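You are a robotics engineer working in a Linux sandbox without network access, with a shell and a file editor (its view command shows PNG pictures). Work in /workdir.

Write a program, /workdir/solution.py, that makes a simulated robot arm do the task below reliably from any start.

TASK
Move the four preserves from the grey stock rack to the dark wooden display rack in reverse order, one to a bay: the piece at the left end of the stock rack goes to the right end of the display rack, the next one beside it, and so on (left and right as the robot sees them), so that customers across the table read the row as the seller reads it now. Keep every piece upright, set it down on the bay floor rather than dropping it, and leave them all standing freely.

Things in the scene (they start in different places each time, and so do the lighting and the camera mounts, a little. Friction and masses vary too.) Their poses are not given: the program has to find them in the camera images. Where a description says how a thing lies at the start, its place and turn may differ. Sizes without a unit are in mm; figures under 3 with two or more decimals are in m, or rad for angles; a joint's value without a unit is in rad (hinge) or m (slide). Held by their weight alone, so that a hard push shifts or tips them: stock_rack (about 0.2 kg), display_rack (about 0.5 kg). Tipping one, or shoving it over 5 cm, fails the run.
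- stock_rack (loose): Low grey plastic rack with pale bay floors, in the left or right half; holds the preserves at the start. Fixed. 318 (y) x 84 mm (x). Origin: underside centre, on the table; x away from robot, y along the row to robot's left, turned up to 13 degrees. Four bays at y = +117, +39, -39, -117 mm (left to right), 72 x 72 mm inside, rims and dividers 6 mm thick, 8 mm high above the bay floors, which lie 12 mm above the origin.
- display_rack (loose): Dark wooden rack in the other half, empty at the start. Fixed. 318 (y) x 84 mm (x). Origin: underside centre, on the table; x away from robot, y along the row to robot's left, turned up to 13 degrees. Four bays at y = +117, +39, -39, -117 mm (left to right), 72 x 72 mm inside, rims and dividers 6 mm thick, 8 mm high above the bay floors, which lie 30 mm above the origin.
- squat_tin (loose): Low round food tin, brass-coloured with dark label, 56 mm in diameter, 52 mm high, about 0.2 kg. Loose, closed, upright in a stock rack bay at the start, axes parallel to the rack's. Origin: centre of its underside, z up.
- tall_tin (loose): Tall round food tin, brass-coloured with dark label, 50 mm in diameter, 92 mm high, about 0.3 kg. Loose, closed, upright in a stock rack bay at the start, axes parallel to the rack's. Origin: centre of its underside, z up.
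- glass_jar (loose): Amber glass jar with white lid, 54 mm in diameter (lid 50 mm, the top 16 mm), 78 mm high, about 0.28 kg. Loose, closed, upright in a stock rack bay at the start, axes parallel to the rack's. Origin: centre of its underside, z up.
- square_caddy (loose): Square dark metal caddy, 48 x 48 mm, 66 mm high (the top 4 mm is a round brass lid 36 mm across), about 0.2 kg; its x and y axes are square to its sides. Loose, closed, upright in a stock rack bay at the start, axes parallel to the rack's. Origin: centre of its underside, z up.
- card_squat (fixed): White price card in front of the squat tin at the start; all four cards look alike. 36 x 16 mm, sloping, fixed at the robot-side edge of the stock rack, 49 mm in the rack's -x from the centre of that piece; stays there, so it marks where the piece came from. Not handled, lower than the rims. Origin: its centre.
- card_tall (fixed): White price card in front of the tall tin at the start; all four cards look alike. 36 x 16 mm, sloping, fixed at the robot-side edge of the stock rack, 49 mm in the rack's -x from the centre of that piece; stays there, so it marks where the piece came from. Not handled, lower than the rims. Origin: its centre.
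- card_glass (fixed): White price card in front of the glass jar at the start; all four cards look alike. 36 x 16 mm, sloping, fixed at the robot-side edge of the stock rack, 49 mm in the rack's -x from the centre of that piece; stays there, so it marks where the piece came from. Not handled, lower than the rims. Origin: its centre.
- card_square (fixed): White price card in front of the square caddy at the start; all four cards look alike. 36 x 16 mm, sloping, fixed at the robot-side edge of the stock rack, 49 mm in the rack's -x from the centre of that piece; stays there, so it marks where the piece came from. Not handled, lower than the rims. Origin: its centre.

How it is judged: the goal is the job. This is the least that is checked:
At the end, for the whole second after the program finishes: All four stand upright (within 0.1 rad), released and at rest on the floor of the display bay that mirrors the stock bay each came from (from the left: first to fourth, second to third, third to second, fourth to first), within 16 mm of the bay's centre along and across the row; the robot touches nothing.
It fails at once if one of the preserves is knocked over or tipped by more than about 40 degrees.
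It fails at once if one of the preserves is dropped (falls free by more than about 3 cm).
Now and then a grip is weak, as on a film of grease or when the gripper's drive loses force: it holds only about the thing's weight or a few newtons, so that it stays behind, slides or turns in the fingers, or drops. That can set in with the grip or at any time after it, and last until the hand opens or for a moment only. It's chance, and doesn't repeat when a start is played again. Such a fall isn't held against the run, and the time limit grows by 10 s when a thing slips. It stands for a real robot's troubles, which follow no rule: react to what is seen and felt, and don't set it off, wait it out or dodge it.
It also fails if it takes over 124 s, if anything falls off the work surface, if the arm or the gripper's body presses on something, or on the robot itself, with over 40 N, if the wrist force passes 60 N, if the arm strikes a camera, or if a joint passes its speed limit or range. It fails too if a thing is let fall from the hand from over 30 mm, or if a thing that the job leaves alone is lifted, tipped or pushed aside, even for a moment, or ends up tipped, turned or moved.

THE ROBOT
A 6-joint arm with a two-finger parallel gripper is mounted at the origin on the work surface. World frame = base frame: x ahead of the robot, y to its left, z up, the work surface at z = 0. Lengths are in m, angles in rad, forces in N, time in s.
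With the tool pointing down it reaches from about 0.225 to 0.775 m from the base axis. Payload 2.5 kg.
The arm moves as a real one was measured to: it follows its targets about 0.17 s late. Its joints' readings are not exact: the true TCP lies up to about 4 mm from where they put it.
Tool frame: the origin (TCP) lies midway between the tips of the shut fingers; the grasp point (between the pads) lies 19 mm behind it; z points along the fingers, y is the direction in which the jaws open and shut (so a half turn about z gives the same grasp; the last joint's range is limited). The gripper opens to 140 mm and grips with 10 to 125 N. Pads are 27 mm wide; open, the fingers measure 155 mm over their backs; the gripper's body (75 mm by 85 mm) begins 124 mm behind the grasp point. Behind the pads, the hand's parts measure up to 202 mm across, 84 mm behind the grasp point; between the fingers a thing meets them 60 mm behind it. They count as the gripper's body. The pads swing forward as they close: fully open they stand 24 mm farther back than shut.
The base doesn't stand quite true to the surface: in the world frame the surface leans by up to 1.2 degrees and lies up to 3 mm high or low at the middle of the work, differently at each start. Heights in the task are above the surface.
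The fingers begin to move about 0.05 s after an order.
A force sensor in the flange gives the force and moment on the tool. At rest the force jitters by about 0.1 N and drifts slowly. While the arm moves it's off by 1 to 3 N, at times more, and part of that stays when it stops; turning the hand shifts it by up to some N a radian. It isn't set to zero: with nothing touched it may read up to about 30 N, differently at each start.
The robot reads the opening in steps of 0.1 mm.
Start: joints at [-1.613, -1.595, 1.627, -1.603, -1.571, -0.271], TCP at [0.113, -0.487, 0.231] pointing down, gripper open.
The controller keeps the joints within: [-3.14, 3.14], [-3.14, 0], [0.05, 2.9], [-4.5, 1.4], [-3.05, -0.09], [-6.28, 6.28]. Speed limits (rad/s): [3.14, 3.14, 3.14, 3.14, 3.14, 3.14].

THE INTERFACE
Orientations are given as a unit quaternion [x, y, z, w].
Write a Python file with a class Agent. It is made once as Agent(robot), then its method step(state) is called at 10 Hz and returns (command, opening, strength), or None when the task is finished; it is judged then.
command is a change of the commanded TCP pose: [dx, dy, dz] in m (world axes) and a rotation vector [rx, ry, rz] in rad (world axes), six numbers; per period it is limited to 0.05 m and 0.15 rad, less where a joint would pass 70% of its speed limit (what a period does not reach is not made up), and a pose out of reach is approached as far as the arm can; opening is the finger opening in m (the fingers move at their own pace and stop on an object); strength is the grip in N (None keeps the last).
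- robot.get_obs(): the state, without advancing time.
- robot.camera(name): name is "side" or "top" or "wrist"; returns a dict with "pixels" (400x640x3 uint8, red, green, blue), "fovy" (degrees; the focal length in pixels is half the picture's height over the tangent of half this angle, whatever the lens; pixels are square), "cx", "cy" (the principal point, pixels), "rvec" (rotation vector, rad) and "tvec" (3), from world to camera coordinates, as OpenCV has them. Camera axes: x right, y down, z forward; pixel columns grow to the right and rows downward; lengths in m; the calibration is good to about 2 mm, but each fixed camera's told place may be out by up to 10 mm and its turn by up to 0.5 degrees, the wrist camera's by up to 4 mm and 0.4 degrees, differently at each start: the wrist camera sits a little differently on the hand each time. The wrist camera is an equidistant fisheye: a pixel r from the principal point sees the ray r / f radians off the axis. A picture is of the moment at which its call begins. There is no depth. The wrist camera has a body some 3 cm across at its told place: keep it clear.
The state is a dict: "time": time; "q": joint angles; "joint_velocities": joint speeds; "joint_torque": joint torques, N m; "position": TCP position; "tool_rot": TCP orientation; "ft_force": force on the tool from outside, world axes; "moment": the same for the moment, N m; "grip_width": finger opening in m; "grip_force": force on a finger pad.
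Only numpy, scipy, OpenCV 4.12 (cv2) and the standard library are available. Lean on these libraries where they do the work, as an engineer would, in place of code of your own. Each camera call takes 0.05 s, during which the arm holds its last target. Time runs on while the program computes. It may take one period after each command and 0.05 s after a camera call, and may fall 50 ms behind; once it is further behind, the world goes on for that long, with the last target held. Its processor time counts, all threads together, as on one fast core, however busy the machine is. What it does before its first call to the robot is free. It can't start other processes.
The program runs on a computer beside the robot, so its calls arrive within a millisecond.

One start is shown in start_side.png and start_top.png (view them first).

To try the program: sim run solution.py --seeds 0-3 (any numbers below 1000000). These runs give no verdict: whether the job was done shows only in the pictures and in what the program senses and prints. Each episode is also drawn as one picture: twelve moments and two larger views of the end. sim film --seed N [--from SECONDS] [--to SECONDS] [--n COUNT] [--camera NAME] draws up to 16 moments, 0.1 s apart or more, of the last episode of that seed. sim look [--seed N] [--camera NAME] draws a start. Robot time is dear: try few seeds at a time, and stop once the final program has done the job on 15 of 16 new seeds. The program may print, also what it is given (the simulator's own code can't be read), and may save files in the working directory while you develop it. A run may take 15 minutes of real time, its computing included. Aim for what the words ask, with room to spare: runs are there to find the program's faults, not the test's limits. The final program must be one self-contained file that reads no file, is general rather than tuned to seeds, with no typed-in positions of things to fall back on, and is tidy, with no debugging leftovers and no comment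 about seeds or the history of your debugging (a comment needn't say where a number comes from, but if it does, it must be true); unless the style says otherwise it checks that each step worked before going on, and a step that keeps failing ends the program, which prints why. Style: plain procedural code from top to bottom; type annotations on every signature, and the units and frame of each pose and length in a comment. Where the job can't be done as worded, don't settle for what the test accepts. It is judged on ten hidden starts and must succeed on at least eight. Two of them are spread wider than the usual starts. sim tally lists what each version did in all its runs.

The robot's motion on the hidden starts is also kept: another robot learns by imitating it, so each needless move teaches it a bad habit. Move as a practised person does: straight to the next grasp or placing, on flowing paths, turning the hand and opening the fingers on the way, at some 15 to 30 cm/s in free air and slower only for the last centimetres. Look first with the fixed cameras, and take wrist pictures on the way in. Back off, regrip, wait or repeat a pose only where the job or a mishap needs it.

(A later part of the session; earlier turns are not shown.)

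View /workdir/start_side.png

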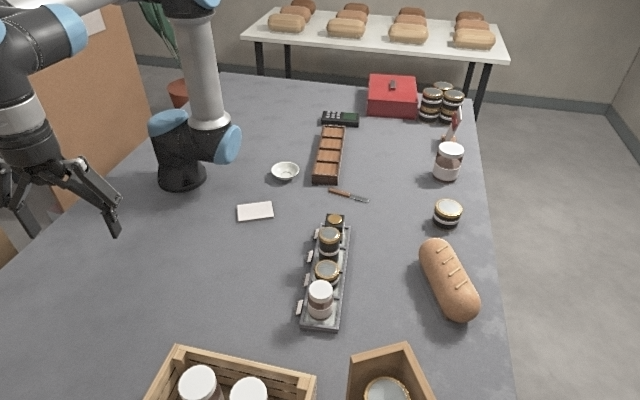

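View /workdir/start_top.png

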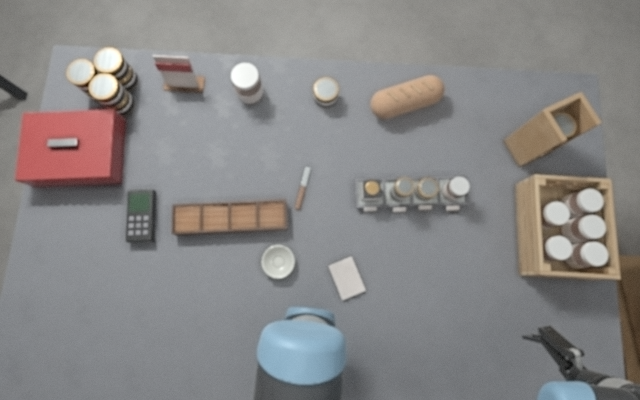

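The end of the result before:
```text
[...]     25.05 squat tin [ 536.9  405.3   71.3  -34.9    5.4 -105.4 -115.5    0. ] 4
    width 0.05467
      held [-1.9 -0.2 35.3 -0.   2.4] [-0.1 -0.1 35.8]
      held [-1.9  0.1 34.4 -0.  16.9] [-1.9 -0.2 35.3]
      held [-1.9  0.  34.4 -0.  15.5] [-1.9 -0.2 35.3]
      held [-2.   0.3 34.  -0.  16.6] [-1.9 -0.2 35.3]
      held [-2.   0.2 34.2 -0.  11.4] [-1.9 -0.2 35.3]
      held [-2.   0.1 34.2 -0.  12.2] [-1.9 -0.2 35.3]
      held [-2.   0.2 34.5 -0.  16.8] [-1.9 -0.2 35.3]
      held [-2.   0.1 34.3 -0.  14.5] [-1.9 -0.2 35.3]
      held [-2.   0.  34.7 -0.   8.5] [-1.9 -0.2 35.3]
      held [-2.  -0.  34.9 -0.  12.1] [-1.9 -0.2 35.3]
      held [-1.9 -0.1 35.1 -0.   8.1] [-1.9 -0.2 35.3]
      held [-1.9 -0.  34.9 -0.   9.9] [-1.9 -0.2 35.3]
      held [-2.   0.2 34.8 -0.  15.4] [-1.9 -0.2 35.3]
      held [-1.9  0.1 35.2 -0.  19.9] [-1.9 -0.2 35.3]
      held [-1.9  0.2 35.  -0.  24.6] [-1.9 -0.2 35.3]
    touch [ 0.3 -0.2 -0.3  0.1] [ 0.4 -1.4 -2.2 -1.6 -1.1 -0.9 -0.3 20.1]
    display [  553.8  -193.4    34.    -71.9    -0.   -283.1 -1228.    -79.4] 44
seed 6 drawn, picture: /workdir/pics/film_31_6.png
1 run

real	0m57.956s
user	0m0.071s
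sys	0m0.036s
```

View /workdir/pics/film_32_22.png

```bash
cd /workdir; ls -la data/run* ; cat > dev/lg.py <<'E'
import pickle,sys,numpy as np
np.set_printoptions(suppress=True,linewidth=200,precision=1)
L=pickle.load(open(f'data/log_{sys.argv[1]}.pkl','rb')); a,b=float(sys.argv[2]),float(sys.argv[3])
T=L[0][0]['position'].copy()
for s,c in L:
    if c is None: break
    T=T+c[0][:3]
    if a<=s['time']<=b: print('%.2f'%s['time'],s['position']*1000,'cmd',T*1000,'F',s['ft_force'],'M',s['moment']*100,'w %.1f gf %.1f'%(s['grip_width']*1000,s['grip_force']),c[1:])
E
python3 dev/lg.py 22 0 12
```

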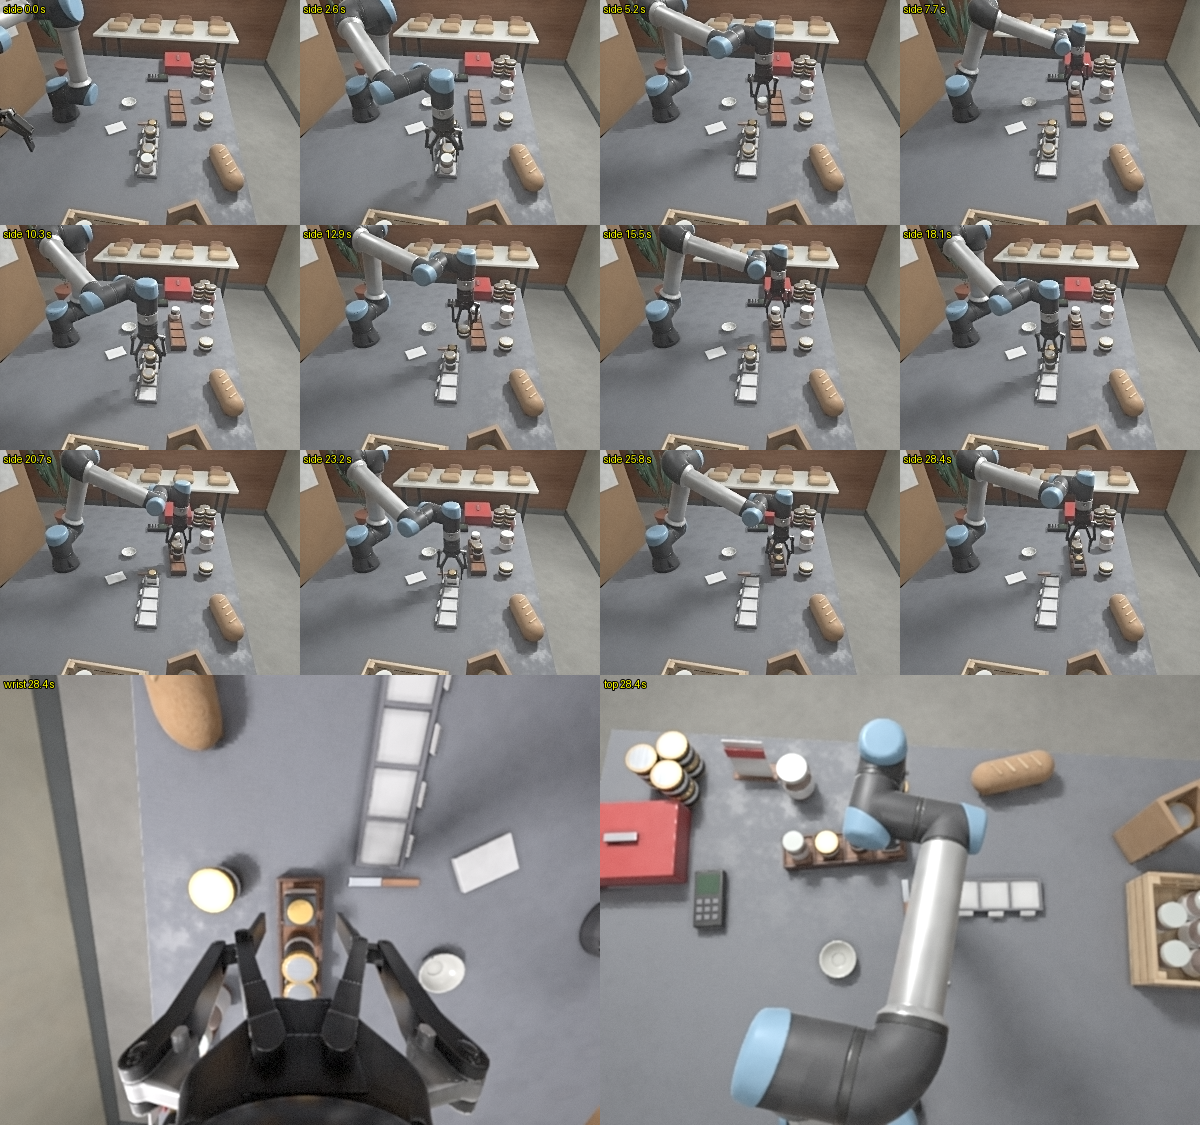

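```text
-rw-r--r-- 1 agent agent 63176020 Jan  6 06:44 data/run_22.pkl
-rw-r--r-- 1 agent agent 67108864 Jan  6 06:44 data/run_6.pkl
0.00 [ 113.4 -487.   231.2] cmd [ 118.5 -484.9  229.8] F [ -2.3  -6.1 -11. ] M [  5.2  39.6 -23.9] w 140.0 gf 0.0 (0.088, 30.0)
0.38 [ 113.8 -486.8  231.1] cmd [ 127.9 -481.   227.2] F [ -2.7  -6.2 -11.3] M [  4.1  45.1 -22.1] w 130.1 gf 0.0 (0.088, 30.0)
0.48 [ 117.  -485.6  230.2] cmd [ 151.  -471.6  220.9] F [ -3.3  -6.9 -11. ] M [  0.1  49.6 -26.8] w 105.2 gf 0.0 (0.088, 30.0)
0.63 [ 127.  -481.5  227.4] cmd [ 172.4 -462.8  215. ] F [ -3.8  -6.  -10.3] M [ -3.7  59.1 -25.5] w 88.0 gf 0.0 (0.088, 30.0)
0.73 [ 141.7 -475.8  223.4] cmd [ 208.6 -447.9  205.1] F [ -3.1  -6.2 -10.5] M [  3.3  48.1 -22.6] w 88.0 gf 0.0 (0.088, 30.0)
0.88 [ 168.  -465.1  216.3] cmd [ 232.7 -438.1  198.5] F [ -6.5  -7.8 -10.5] M [ -2.6  66.4 -25.6] w 88.0 gf 0.0 (0.088, 30.0)
0.98 [ 192.4 -455.5  209.6] cmd [ 268.8 -423.2  188.6] F [ -2.6  -6.7 -11.4] M [  6.5  38.  -25.5] w 88.0 gf 0.0 (0.088, 30.0)
1.13 [ 226.3 -441.4  200.3] cmd [ 292.9 -413.4  182. ] F [ -3.1  -6.7 -10.3] M [ -0.1  59.4 -25. ] w 88.0 gf 0.0 (0.088, 30.0)
1.23 [ 252.1 -431.2  193.3] cmd [ 329.1 -398.5  172.1] F [ -1.5  -6.  -11.8] M [  6.8  36.5 -26.3] w 88.0 gf 0.0 (0.088, 30.0)
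1.38 [ 286.4 -416.8  183.9] cmd [ 353.2 -388.7  165.4] F [ -3.9  -5.4 -10.1] M [  2.9  56.8 -22.9] w 88.0 gf 0.0 (0.088, 30.0)
1.48 [ 312.2 -406.5  176.9] cmd [ 389.3 -373.8  155.5] F [ -2.   -5.3 -10.4] M [ 10.7  37.8 -22.2] w 88.0 gf 0.0 (0.088, 30.0)
1.63 [ 346.5 -392.1  167.4] cmd [ 413.4 -364.   148.9] F [ -4.2  -5.7 -10.7] M [  3.8  58.3 -23.5] w 88.0 gf 0.0 (0.088, 30.0)
1.73 [ 372.4 -381.9  160.4] cmd [ 449.6 -349.1  139. ] F [ -2.8  -5.3 -10. ] M [ 10.8  38.3 -21.7] w 88.0 gf 0.0 (0.088, 30.0)
1.88 [ 406.7 -367.4  150.9] cmd [ 473.4 -339.3  132.3] F [-4.9 -5.8 -9.8] M [  1.2  55.8 -25. ] w 88.0 gf 0.0 (0.088, 30.0)
1.98 [ 432.6 -357.2  144. ] cmd [ 501.8 -327.7  118.7] F [ -2.9  -5.6 -10.8] M [  9.7  34.  -23.3] w 88.0 gf 0.0 (0.088, 30.0)
2.13 [ 466.2 -343.   134.1] cmd [ 514.7 -322.4  106.8] F [ -3.1  -6.3 -10.2] M [ 10.2  50.  -23. ] w 88.0 gf 0.0 (0.088, 30.0)
2.23 [ 487.4 -334.5  125. ] cmd [ 525.1 -318.2   84.7] F [ -2.7  -5.7 -11.2] M [ 15.8  28.2 -25.9] w 88.0 gf 0.0 (0.088, 30.0)
2.38 [ 509.6 -324.9  109.4] cmd [ 526.2 -317.7   68.3] F [-2.6 -6.1 -9.3] M [ 10.6  34.6 -23.1] w 88.0 gf 0.0 (0.088, 30.0)
2.48 [ 518.9 -321.2   94.6] cmd [ 526.2 -317.7   49.5] F [-2.9 -5.6 -9.4] M [ 16.8  26.4 -23.4] w 88.0 gf 0.0 (0.088, 30.0)
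2.63 [ 524.8 -318.4   72.9] cmd [ 526.2 -317.7   41.4] F [-3.  -6.7 -9.8] M [ 10.4  30.9 -26.1] w 88.0 gf 0.0 (0.088, 30.0)
2.73 [ 525.9 -318.    59. ] cmd [ 526.2 -317.7   37. ] F [ -3.4  -6.1 -11.1] M [ 10.1  34.  -23.3] w 88.0 gf 0.0 (0.088, 30.0)
2.83 [ 526.  -317.7   47.9] cmd [ 526.2 -317.7   36. ] F [ -2.5  -5.8 -11.4] M [  9.9  32.8 -22.2] w 88.0 gf 0.0 (0.088, 30.0)
2.93 [ 526.  -317.7   40.9] cmd [ 526.2 -317.7   36. ] F [ -2.6  -6.3 -11. ] M [ 10.7  35.3 -25. ] w 88.0 gf 0.0 (0.088, 30.0)
3.03 [ 526.1 -317.7   37.7] cmd [ 526.2 -317.7   36. ] F [ -2.6  -5.9 -10.8] M [ 12.7  35.  -22.6] w 88.0 gf 0.0 (0.0, 30.0)
3.13 [ 526.1 -317.7   36.5] cmd [ 526.2 -317.7   36. ] F [ -2.7  -6.3 -10.8] M [ 10.6  36.6 -23.1] w 78.1 gf 0.0 (0.0, 30.0)
3.23 [ 526.3 -317.7   36.3] cmd [ 526.2 -317.7   36. ] F [-9.3 -2.9  5.4] M [ 65.7 283.1 -22.5] w 53.4 gf 11.4 (0.0, 30.0)
3.33 [ 526.3 -317.9   36.5] cmd [ 526.2 -317.7   39.8] F [-3.5 -5.5 -5.3] M [ 18.8  64.4 -23.1] w 52.8 gf 30.7 (0.0, 30.0)
3.48 [ 526.3 -317.8   36.6] cmd [ 526.2 -317.7   46.8] F [ -2.6  -6.5 -12.6] M [  4.8  32.1 -23.1] w 52.8 gf 30.1 (0.0, 30.0)
3.58 [ 525.9 -317.5   38.3] cmd [ 526.3 -316.9   64. ] F [ -2.7  -6.4 -13.5] M [  8.9  36.2 -23. ] w 52.8 gf 30.2 (0.0, 30.0)
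3.73 [ 525.9 -317.4   45.7] cmd [ 526.7 -314.2   79.7] F [ -2.6  -6.3 -15.7] M [ 10.3  39.8 -22.2] w 52.8 gf 30.2 (0.0, 30.0)
3.83 [ 526.  -316.9   56.5] cmd [ 528.3 -302.7  103.9] F [ -3.7  -6.8 -16. ] M [  8.1  40.5 -23.9] w 52.8 gf 30.2 (0.0, 30.0)
3.98 [ 526.6 -314.    75.7] cmd [ 530.2 -289.6  118.4] F [ -2.6  -6.1 -14.5] M [ -5.3  42.2 -24.8] w 52.8 gf 30.2 (0.0, 30.0)
4.08 [ 527.7 -307.    92.1] cmd [ 534.1 -262.1  136.9] F [ -1.9  -7.2 -12.8] M [ -1.3  37.8 -21.7] w 52.8 gf 30.2 (0.0, 30.0)
4.23 [ 530.1 -291.8  113.7] cmd [ 537.4 -239.5  145.6] F [ -3.8  -8.7 -14.4] M [-25.1  43.  -23.8] w 52.8 gf 30.2 (0.0, 30.0)
4.33 [ 532.7 -273.9  127.2] cmd [ 542.7 -202.6  154.1] F [ -2.4  -6.9 -13. ] M [ -0.4  38.5 -26.4] w 52.8 gf 30.2 (0.0, 30.0)
4.48 [ 537.  -244.8  142.1] cmd [ 546.4 -176.7  157.2] F [ -3.4  -7.4 -14. ] M [-26.4  44.8 -22.3] w 52.8 gf 30.2 (0.0, 30.0)
4.58 [ 540.8 -219.4  149.1] cmd [ 552.3 -136.1  156.9] F [ -2.6  -7.  -13.9] M [  8.4  36.8 -27.8] w 52.8 gf 30.2 (0.0, 30.0)
4.73 [ 545.9 -183.5  155.3] cmd [ 556.3 -109.2  155.1] F [ -3.8  -8.6 -13.1] M [-27.9  44.8 -26.5] w 52.8 gf 30.2 (0.0, 30.0)
4.83 [ 550.3 -155.1  156.1] cmd [562.  -69.2 151. ] F [ -3.3  -5.6 -11.9] M [ 13.5  37.8 -27. ] w 52.8 gf 30.2 (0.0, 30.0)
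4.98 [ 555.7 -116.7  155. ] cmd [565.9 -42.9 147. ] F [ -2.1  -7.7 -13.1] M [-24.7  44.7 -23.4] w 52.8 gf 30.2 (0.0, 30.0)
5.08 [560.  -88.3 152.4] cmd [571.5  -3.3 140.5] F [ -1.9  -6.7 -14.3] M [ 15.8  37.6 -23.9] w 52.8 gf 30.2 (0.0, 30.0)
5.23 [565.3 -50.3 147.6] cmd [575.2  23.3 136. ] F [ -3.   -7.9 -13.8] M [-21.5  45.2 -23.6] w 52.8 gf 30.2 (0.0, 30.0)
5.33 [569.5 -22.2 143.2] cmd [580.7  63.3 129. ] F [ -2.   -6.8 -15. ] M [ 12.7  35.1 -22.3] w 52.8 gf 30.2 (0.0, 30.0)
5.48 [574.6  15.8 136.9] cmd [584.4  90.  124.3] F [ -2.3  -8.4 -12.9] M [-23.8  45.3 -25.9] w 52.8 gf 30.2 (0.0, 30.0)
5.58 [578.8  44.1 132.1] cmd [590.2 136.2 114.5] F [ -2.6  -5.6 -12.8] M [  8.9  35.6 -24.5] w 52.8 gf 30.2 (0.0, 30.0)
5.73 [583.9  82.8 125.1] cmd [594.  166.  108.4] F [ -2.3  -9.  -12.9] M [-36.4  44.8 -25.1] w 52.8 gf 30.2 (0.0, 30.0)
5.83 [588.4 114.3 118.9] cmd [598.9 207.  102.8] F [ -1.5  -6.9 -13.7] M [ 12.5  38.5 -23.8] w 52.8 gf 30.2 (0.0, 30.0)
5.98 [593.4 157.  110.2] cmd [601.7 230.6  97. ] F [ -3.7  -8.9 -13.3] M [-22.5  43.6 -26.6] w 52.8 gf 30.2 (0.0, 30.0)
6.08 [597.2 186.6 105.6] cmd [605.1 255.4  82.6] F [ -3.4  -5.2 -13.3] M [ 19.1  35.7 -24.5] w 52.8 gf 30.2 (0.0, 30.0)
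6.23 [601.1 222.4  97.8] cmd [606.5 265.1  73.8] F [ -3.1  -7.1 -12.6] M [ -0.4  41.4 -24. ] w 52.8 gf 30.2 (0.0, 30.0)
6.33 [603.7 241.9  88.9] cmd [607.1 269.5  66. ] F [ -1.8  -5.9 -12.4] M [ 28.1  34.6 -23.8] w 52.8 gf 30.2 (0.0, 30.0)
6.43 [605.3 256.5  79.1] cmd [607.2 269.8  59.5] F [ -3.3  -5.  -13.6] M [ 24.8  36.6 -25. ] w 52.8 gf 30.2 (0.0, 30.0)
6.53 [606.3 264.8  70.5] cmd [607.2 269.8  56.2] F [ -2.8  -5.8 -13.7] M [ 20.3  36.2 -23.8] w 52.8 gf 30.2 (0.0, 30.0)
6.63 [606.7 268.2  63.5] cmd [607.2 269.8  54.2] F [ -2.3  -6.7 -13.3] M [ 13.4  37.  -24.9] w 52.8 gf 30.2 (0.0, 30.0)
6.73 [606.8 269.3  58.5] cmd [607.2 269.8  52.1] F [ -2.2  -6.  -13.2] M [  9.8  37.6 -23. ] w 52.8 gf 30.2 (0.0, 30.0)
6.83 [606.9 269.6  55.4] cmd [607.2 269.8  50.1] F [ -1.8  -6.7 -13.3] M [  7.6  36.  -24.7] w 52.8 gf 30.2 (0.0, 30.0)
6.93 [606.9 269.7  53.1] cmd [607.2 269.8  48.1] F [ -2.3  -6.4 -13. ] M [  8.7  36.  -22.6] w 52.8 gf 30.2 (0.0, 30.0)
7.03 [607.  269.8  51. ] cmd [607.2 269.8  46.1] F [ -2.7  -5.8 -13.4] M [  9.   36.2 -20.8] w 52.8 gf 30.2 (0.0, 30.0)
7.13 [607.7 270.   50.4] cmd [607.2 269.8  50.4] F [-6.6 -7.1 11.5] M [-23.2 223.2 -22.3] w 52.8 gf 32.1 (0.088, 30.0)
7.23 [607.6 270.   49. ] cmd [607.2 269.8  50.4] F [ -2.7  -6.1 -12. ] M [  7.1  44.9 -24.4] w 62.7 gf 0.0 (0.088, 30.0)
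7.33 [607.1 269.8  48.9] cmd [607.2 269.8  50.4] F [ -2.7  -6.3 -10. ] M [  9.4  37.4 -23.5] w 86.6 gf 0.0 (0.088, 30.0)
7.43 [607.2 269.8  49.9] cmd [607.2 269.8  54.1] F [ -2.8  -5.8 -11.4] M [ 11.6  39.8 -22.6] w 88.0 gf 0.0 (0.088, 30.0)
7.58 [607.1 269.8  50.6] cmd [607.2 269.8  61.2] F [ -3.4  -6.1 -11.9] M [  8.9  38.9 -22.8] w 88.0 gf 0.0 (0.088, 30.0)
7.68 [607.1 269.8  52.9] cmd [607.2 269.8  78.4] F [ -3.1  -6.1 -11.8] M [  9.5  41.9 -23.2] w 88.0 gf 0.0 (0.088, 30.0)
7.83 [607.1 269.8  60.3] cmd [607.  268.7  93.8] F [ -2.4  -5.5 -12. ] M [ 10.9  42.4 -22.3] w 88.0 gf 0.0 (0.088, 30.0)
7.93 [607.1 269.6  71.1] cmd [605.1 257.4 113.5] F [ -2.7  -6.3 -11.7] M [  9.7  39.4 -24.9] w 88.0 gf 0.0 (0.088, 30.0)
8.08 [607.  268.1  89.9] cmd [602.7 242.8 122.2] F [ -3.6  -4.8 -11.1] M [ 23.3  37.9 -23.1] w 88.0 gf 0.0 (0.088, 30.0)
8.18 [605.9 261.4 103.7] cmd [597.4 210.7 128.6] F [ -2.8  -4.7 -10.7] M [ 18.7  37.9 -23.3] w 88.0 gf 0.0 (0.088, 30.0)
8.33 [603.4 244.9 118.7] cmd [593.  183.5 129.1] F [ -1.7  -3.4 -11.4] M [ 39.7  36.1 -22. ] w 88.0 gf 0.0 (0.088, 30.0)
8.43 [600.2 224.1 124.6] cmd [586.1 142.1 129.5] F [ -2.7  -4.6 -10.9] M [ 18.5  39.1 -22.8] w 88.0 gf 0.0 (0.088, 30.0)
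8.58 [594.6 189.8 128.5] cmd [581.6 114.4 129.8] F [ -2.8  -4.4 -11. ] M [ 36.3  36.6 -23.7] w 88.0 gf 0.0 (0.088, 30.0)
8.68 [590.1 160.9 129.3] cmd [574.8  73.  130.2] F [ -2.4  -4.1 -10.1] M [  7.8  37.5 -23.2] w 88.0 gf 0.0 (0.088, 30.0)
8.83 [583.5 121.7 129.9] cmd [570.2  45.4 130.5] F [ -1.7  -4.2 -10.2] M [ 34.3  35.4 -21.9] w 88.0 gf 0.0 (0.088, 30.0)
8.93 [578.8  92.1 130.1] cmd [563.4   3.9 130.9] F [ -1.2  -5.6 -11.4] M [ 11.4  38.1 -19.5] w 88.0 gf 0.0 (0.088, 30.0)
9.08 [572.2  52.8 130.5] cmd [558.9 -23.7 131.2] F [ -2.2  -4.4 -11.3] M [ 36.2  36.9 -20.4] w 88.0 gf 0.0 (0.088, 30.0)
9.18 [567.5  23.2 130.8] cmd [552.  -65.1 131.6] F [ -2.2  -4.2 -10.3] M [  7.8  36.  -20.5] w 88.0 gf 0.0 (0.088, 30.0)
9.33 [560.8 -16.2 131.2] cmd [547.5 -92.8 131.8] F [ -1.5  -3.7 -10.8] M [ 34.3  32.4 -20.3] w 88.0 gf 0.0 (0.088, 30.0)
9.43 [556.1 -45.8 131.5] cmd [ 540.5 -133.4  130.7] F [ -1.4  -6.1 -10.8] M [  8.   37.1 -22.9] w 88.0 gf 0.0 (0.088, 30.0)
9.58 [549.4 -85.1 131.6] cmd [ 535.9 -160.5  130.2] F [-2.8 -5.1 -9.5] M [ 30.5  31.9 -20.8] w 88.0 gf 0.0 (0.088, 30.0)
9.68 [ 544.7 -114.2  131.2] cmd [ 529.9 -195.6  125.4] F [ -2.4  -4.9 -11. ] M [ 10.3  37.6 -21.1] w 88.0 gf 0.0 (0.088, 30.0)
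9.83 [ 538.  -152.6  130. ] cmd [ 526.9 -212.8  117.7] F [-2.4 -4.9 -9.8] M [ 28.5  34.6 -20.6] w 88.0 gf 0.0 (0.088, 30.0)
9.93 [ 533.7 -178.2  127. ] cmd [ 524.3 -228.4   99.7] F [ -2.5  -6.4 -10.5] M [  1.1  35.3 -21.1] w 88.0 gf 0.0 (0.088, 30.0)
10.08 [ 528.6 -206.4  118.7] cmd [ 523.7 -232.    83.2] F [ -1.1  -5.1 -10.1] M [ 10.6  38.2 -20.6] w 88.0 gf 0.0 (0.088, 30.0)
10.18 [ 526.3 -219.6  107.2] cmd [ 523.5 -233.1   57.4] F [-2.5 -5.8 -8.7] M [ -1.1  36.  -20.1] w 88.0 gf 0.0 (0.088, 30.0)
10.33 [ 524.4 -229.7   86.9] cmd [ 523.5 -233.2   44.3] F [-3.2 -7.6 -8.5] M [  4.9  36.3 -21.3] w 88.0 gf 0.0 (0.088, 30.0)
10.43 [ 524.1 -232.1   69.6] cmd [ 523.6 -233.2   31.2] F [ -2.9  -5.7 -11.4] M [  7.6  37.1 -22.3] w 88.0 gf 0.0 (0.088, 30.0)
10.58 [ 523.6 -233.    48.8] cmd [ 523.6 -233.3   27.1] F [ -2.7  -6.4 -10.3] M [ 10.   35.2 -22.8] w 88.0 gf 0.0 (0.088, 30.0)
10.68 [ 523.6 -233.2   38.4] cmd [ 523.6 -233.3   26.3] F [ -2.3  -5.1 -11.3] M [ 10.8  33.8 -20.4] w 88.0 gf 0.0 (0.088, 30.0)
10.78 [ 523.5 -233.2   31.2] cmd [ 523.6 -233.3   26.3] F [ -2.7  -6.6 -10.4] M [ 10.9  34.3 -22.2] w 88.0 gf 0.0 (0.088, 30.0)
10.88 [ 523.5 -233.2   27.9] cmd [ 523.6 -233.3   26.3] F [ -3.3  -6.5 -10. ] M [  8.6  33.6 -25.5] w 88.0 gf 0.0 (0.0, 30.0)
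10.98 [ 523.6 -233.2   26.8] cmd [ 523.6 -233.3   26.3] F [ -2.7  -6.5 -10.2] M [  9.3  32.7 -22.8] w 78.1 gf 0.0 (0.0, 30.0)
11.08 [ 523.7 -233.3   26.6] cmd [ 523.6 -233.3   30.1] F [-6.9 -2.1  3.4] M [ 94.4 178.7 -24.1] w 54.8 gf 28.2 (0.0, 30.0)
11.23 [ 523.7 -233.4   26.9] cmd [ 523.6 -233.3   37.1] F [ -2.7  -5.8 -12.5] M [  8.6  32.7 -22.7] w 54.8 gf 30.2 (0.0, 30.0)
11.33 [ 523.4 -233.1   28.7] cmd [ 523.6 -233.1   54.4] F [ -2.7  -5.9 -13.1] M [ 13.4  36.5 -21.6] w 54.8 gf 30.2 (0.0, 30.0)
11.48 [ 523.4 -233.1   36.1] cmd [ 523.7 -232.7   70.4] F [ -1.9  -6.  -15. ] M [ 13.1  37.8 -22. ] w 54.8 gf 30.2 (0.0, 30.0)
11.58 [ 523.4 -233.    46.9] cmd [ 524.  -231.5   97.4] F [ -2.3  -6.3 -14.9] M [ 11.3  38.8 -23.9] w 54.8 gf 30.2 (0.0, 30.0)
11.73 [ 523.7 -232.7   66.6] cmd [ 524.6 -228.8  114.3] F [ -2.7  -6.3 -15.8] M [ 14.8  41.3 -24.1] w 54.8 gf 30.2 (0.0, 30.0)
11.83 [ 524.  -231.9   84.6] cmd [ 527.7 -214.9  133.1] F [ -1.4  -7.1 -12.7] M [  8.   36.4 -23.5] w 54.8 gf 30.2 (0.0, 30.0)
11.98 [ 524.9 -228.7  108.8] cmd [ 531.2 -199.1  141.2] F [ -3.9  -8.5 -13.4] M [-10.3  43.5 -27.9] w 54.8 gf 30.2 (0.0, 30.0)
```

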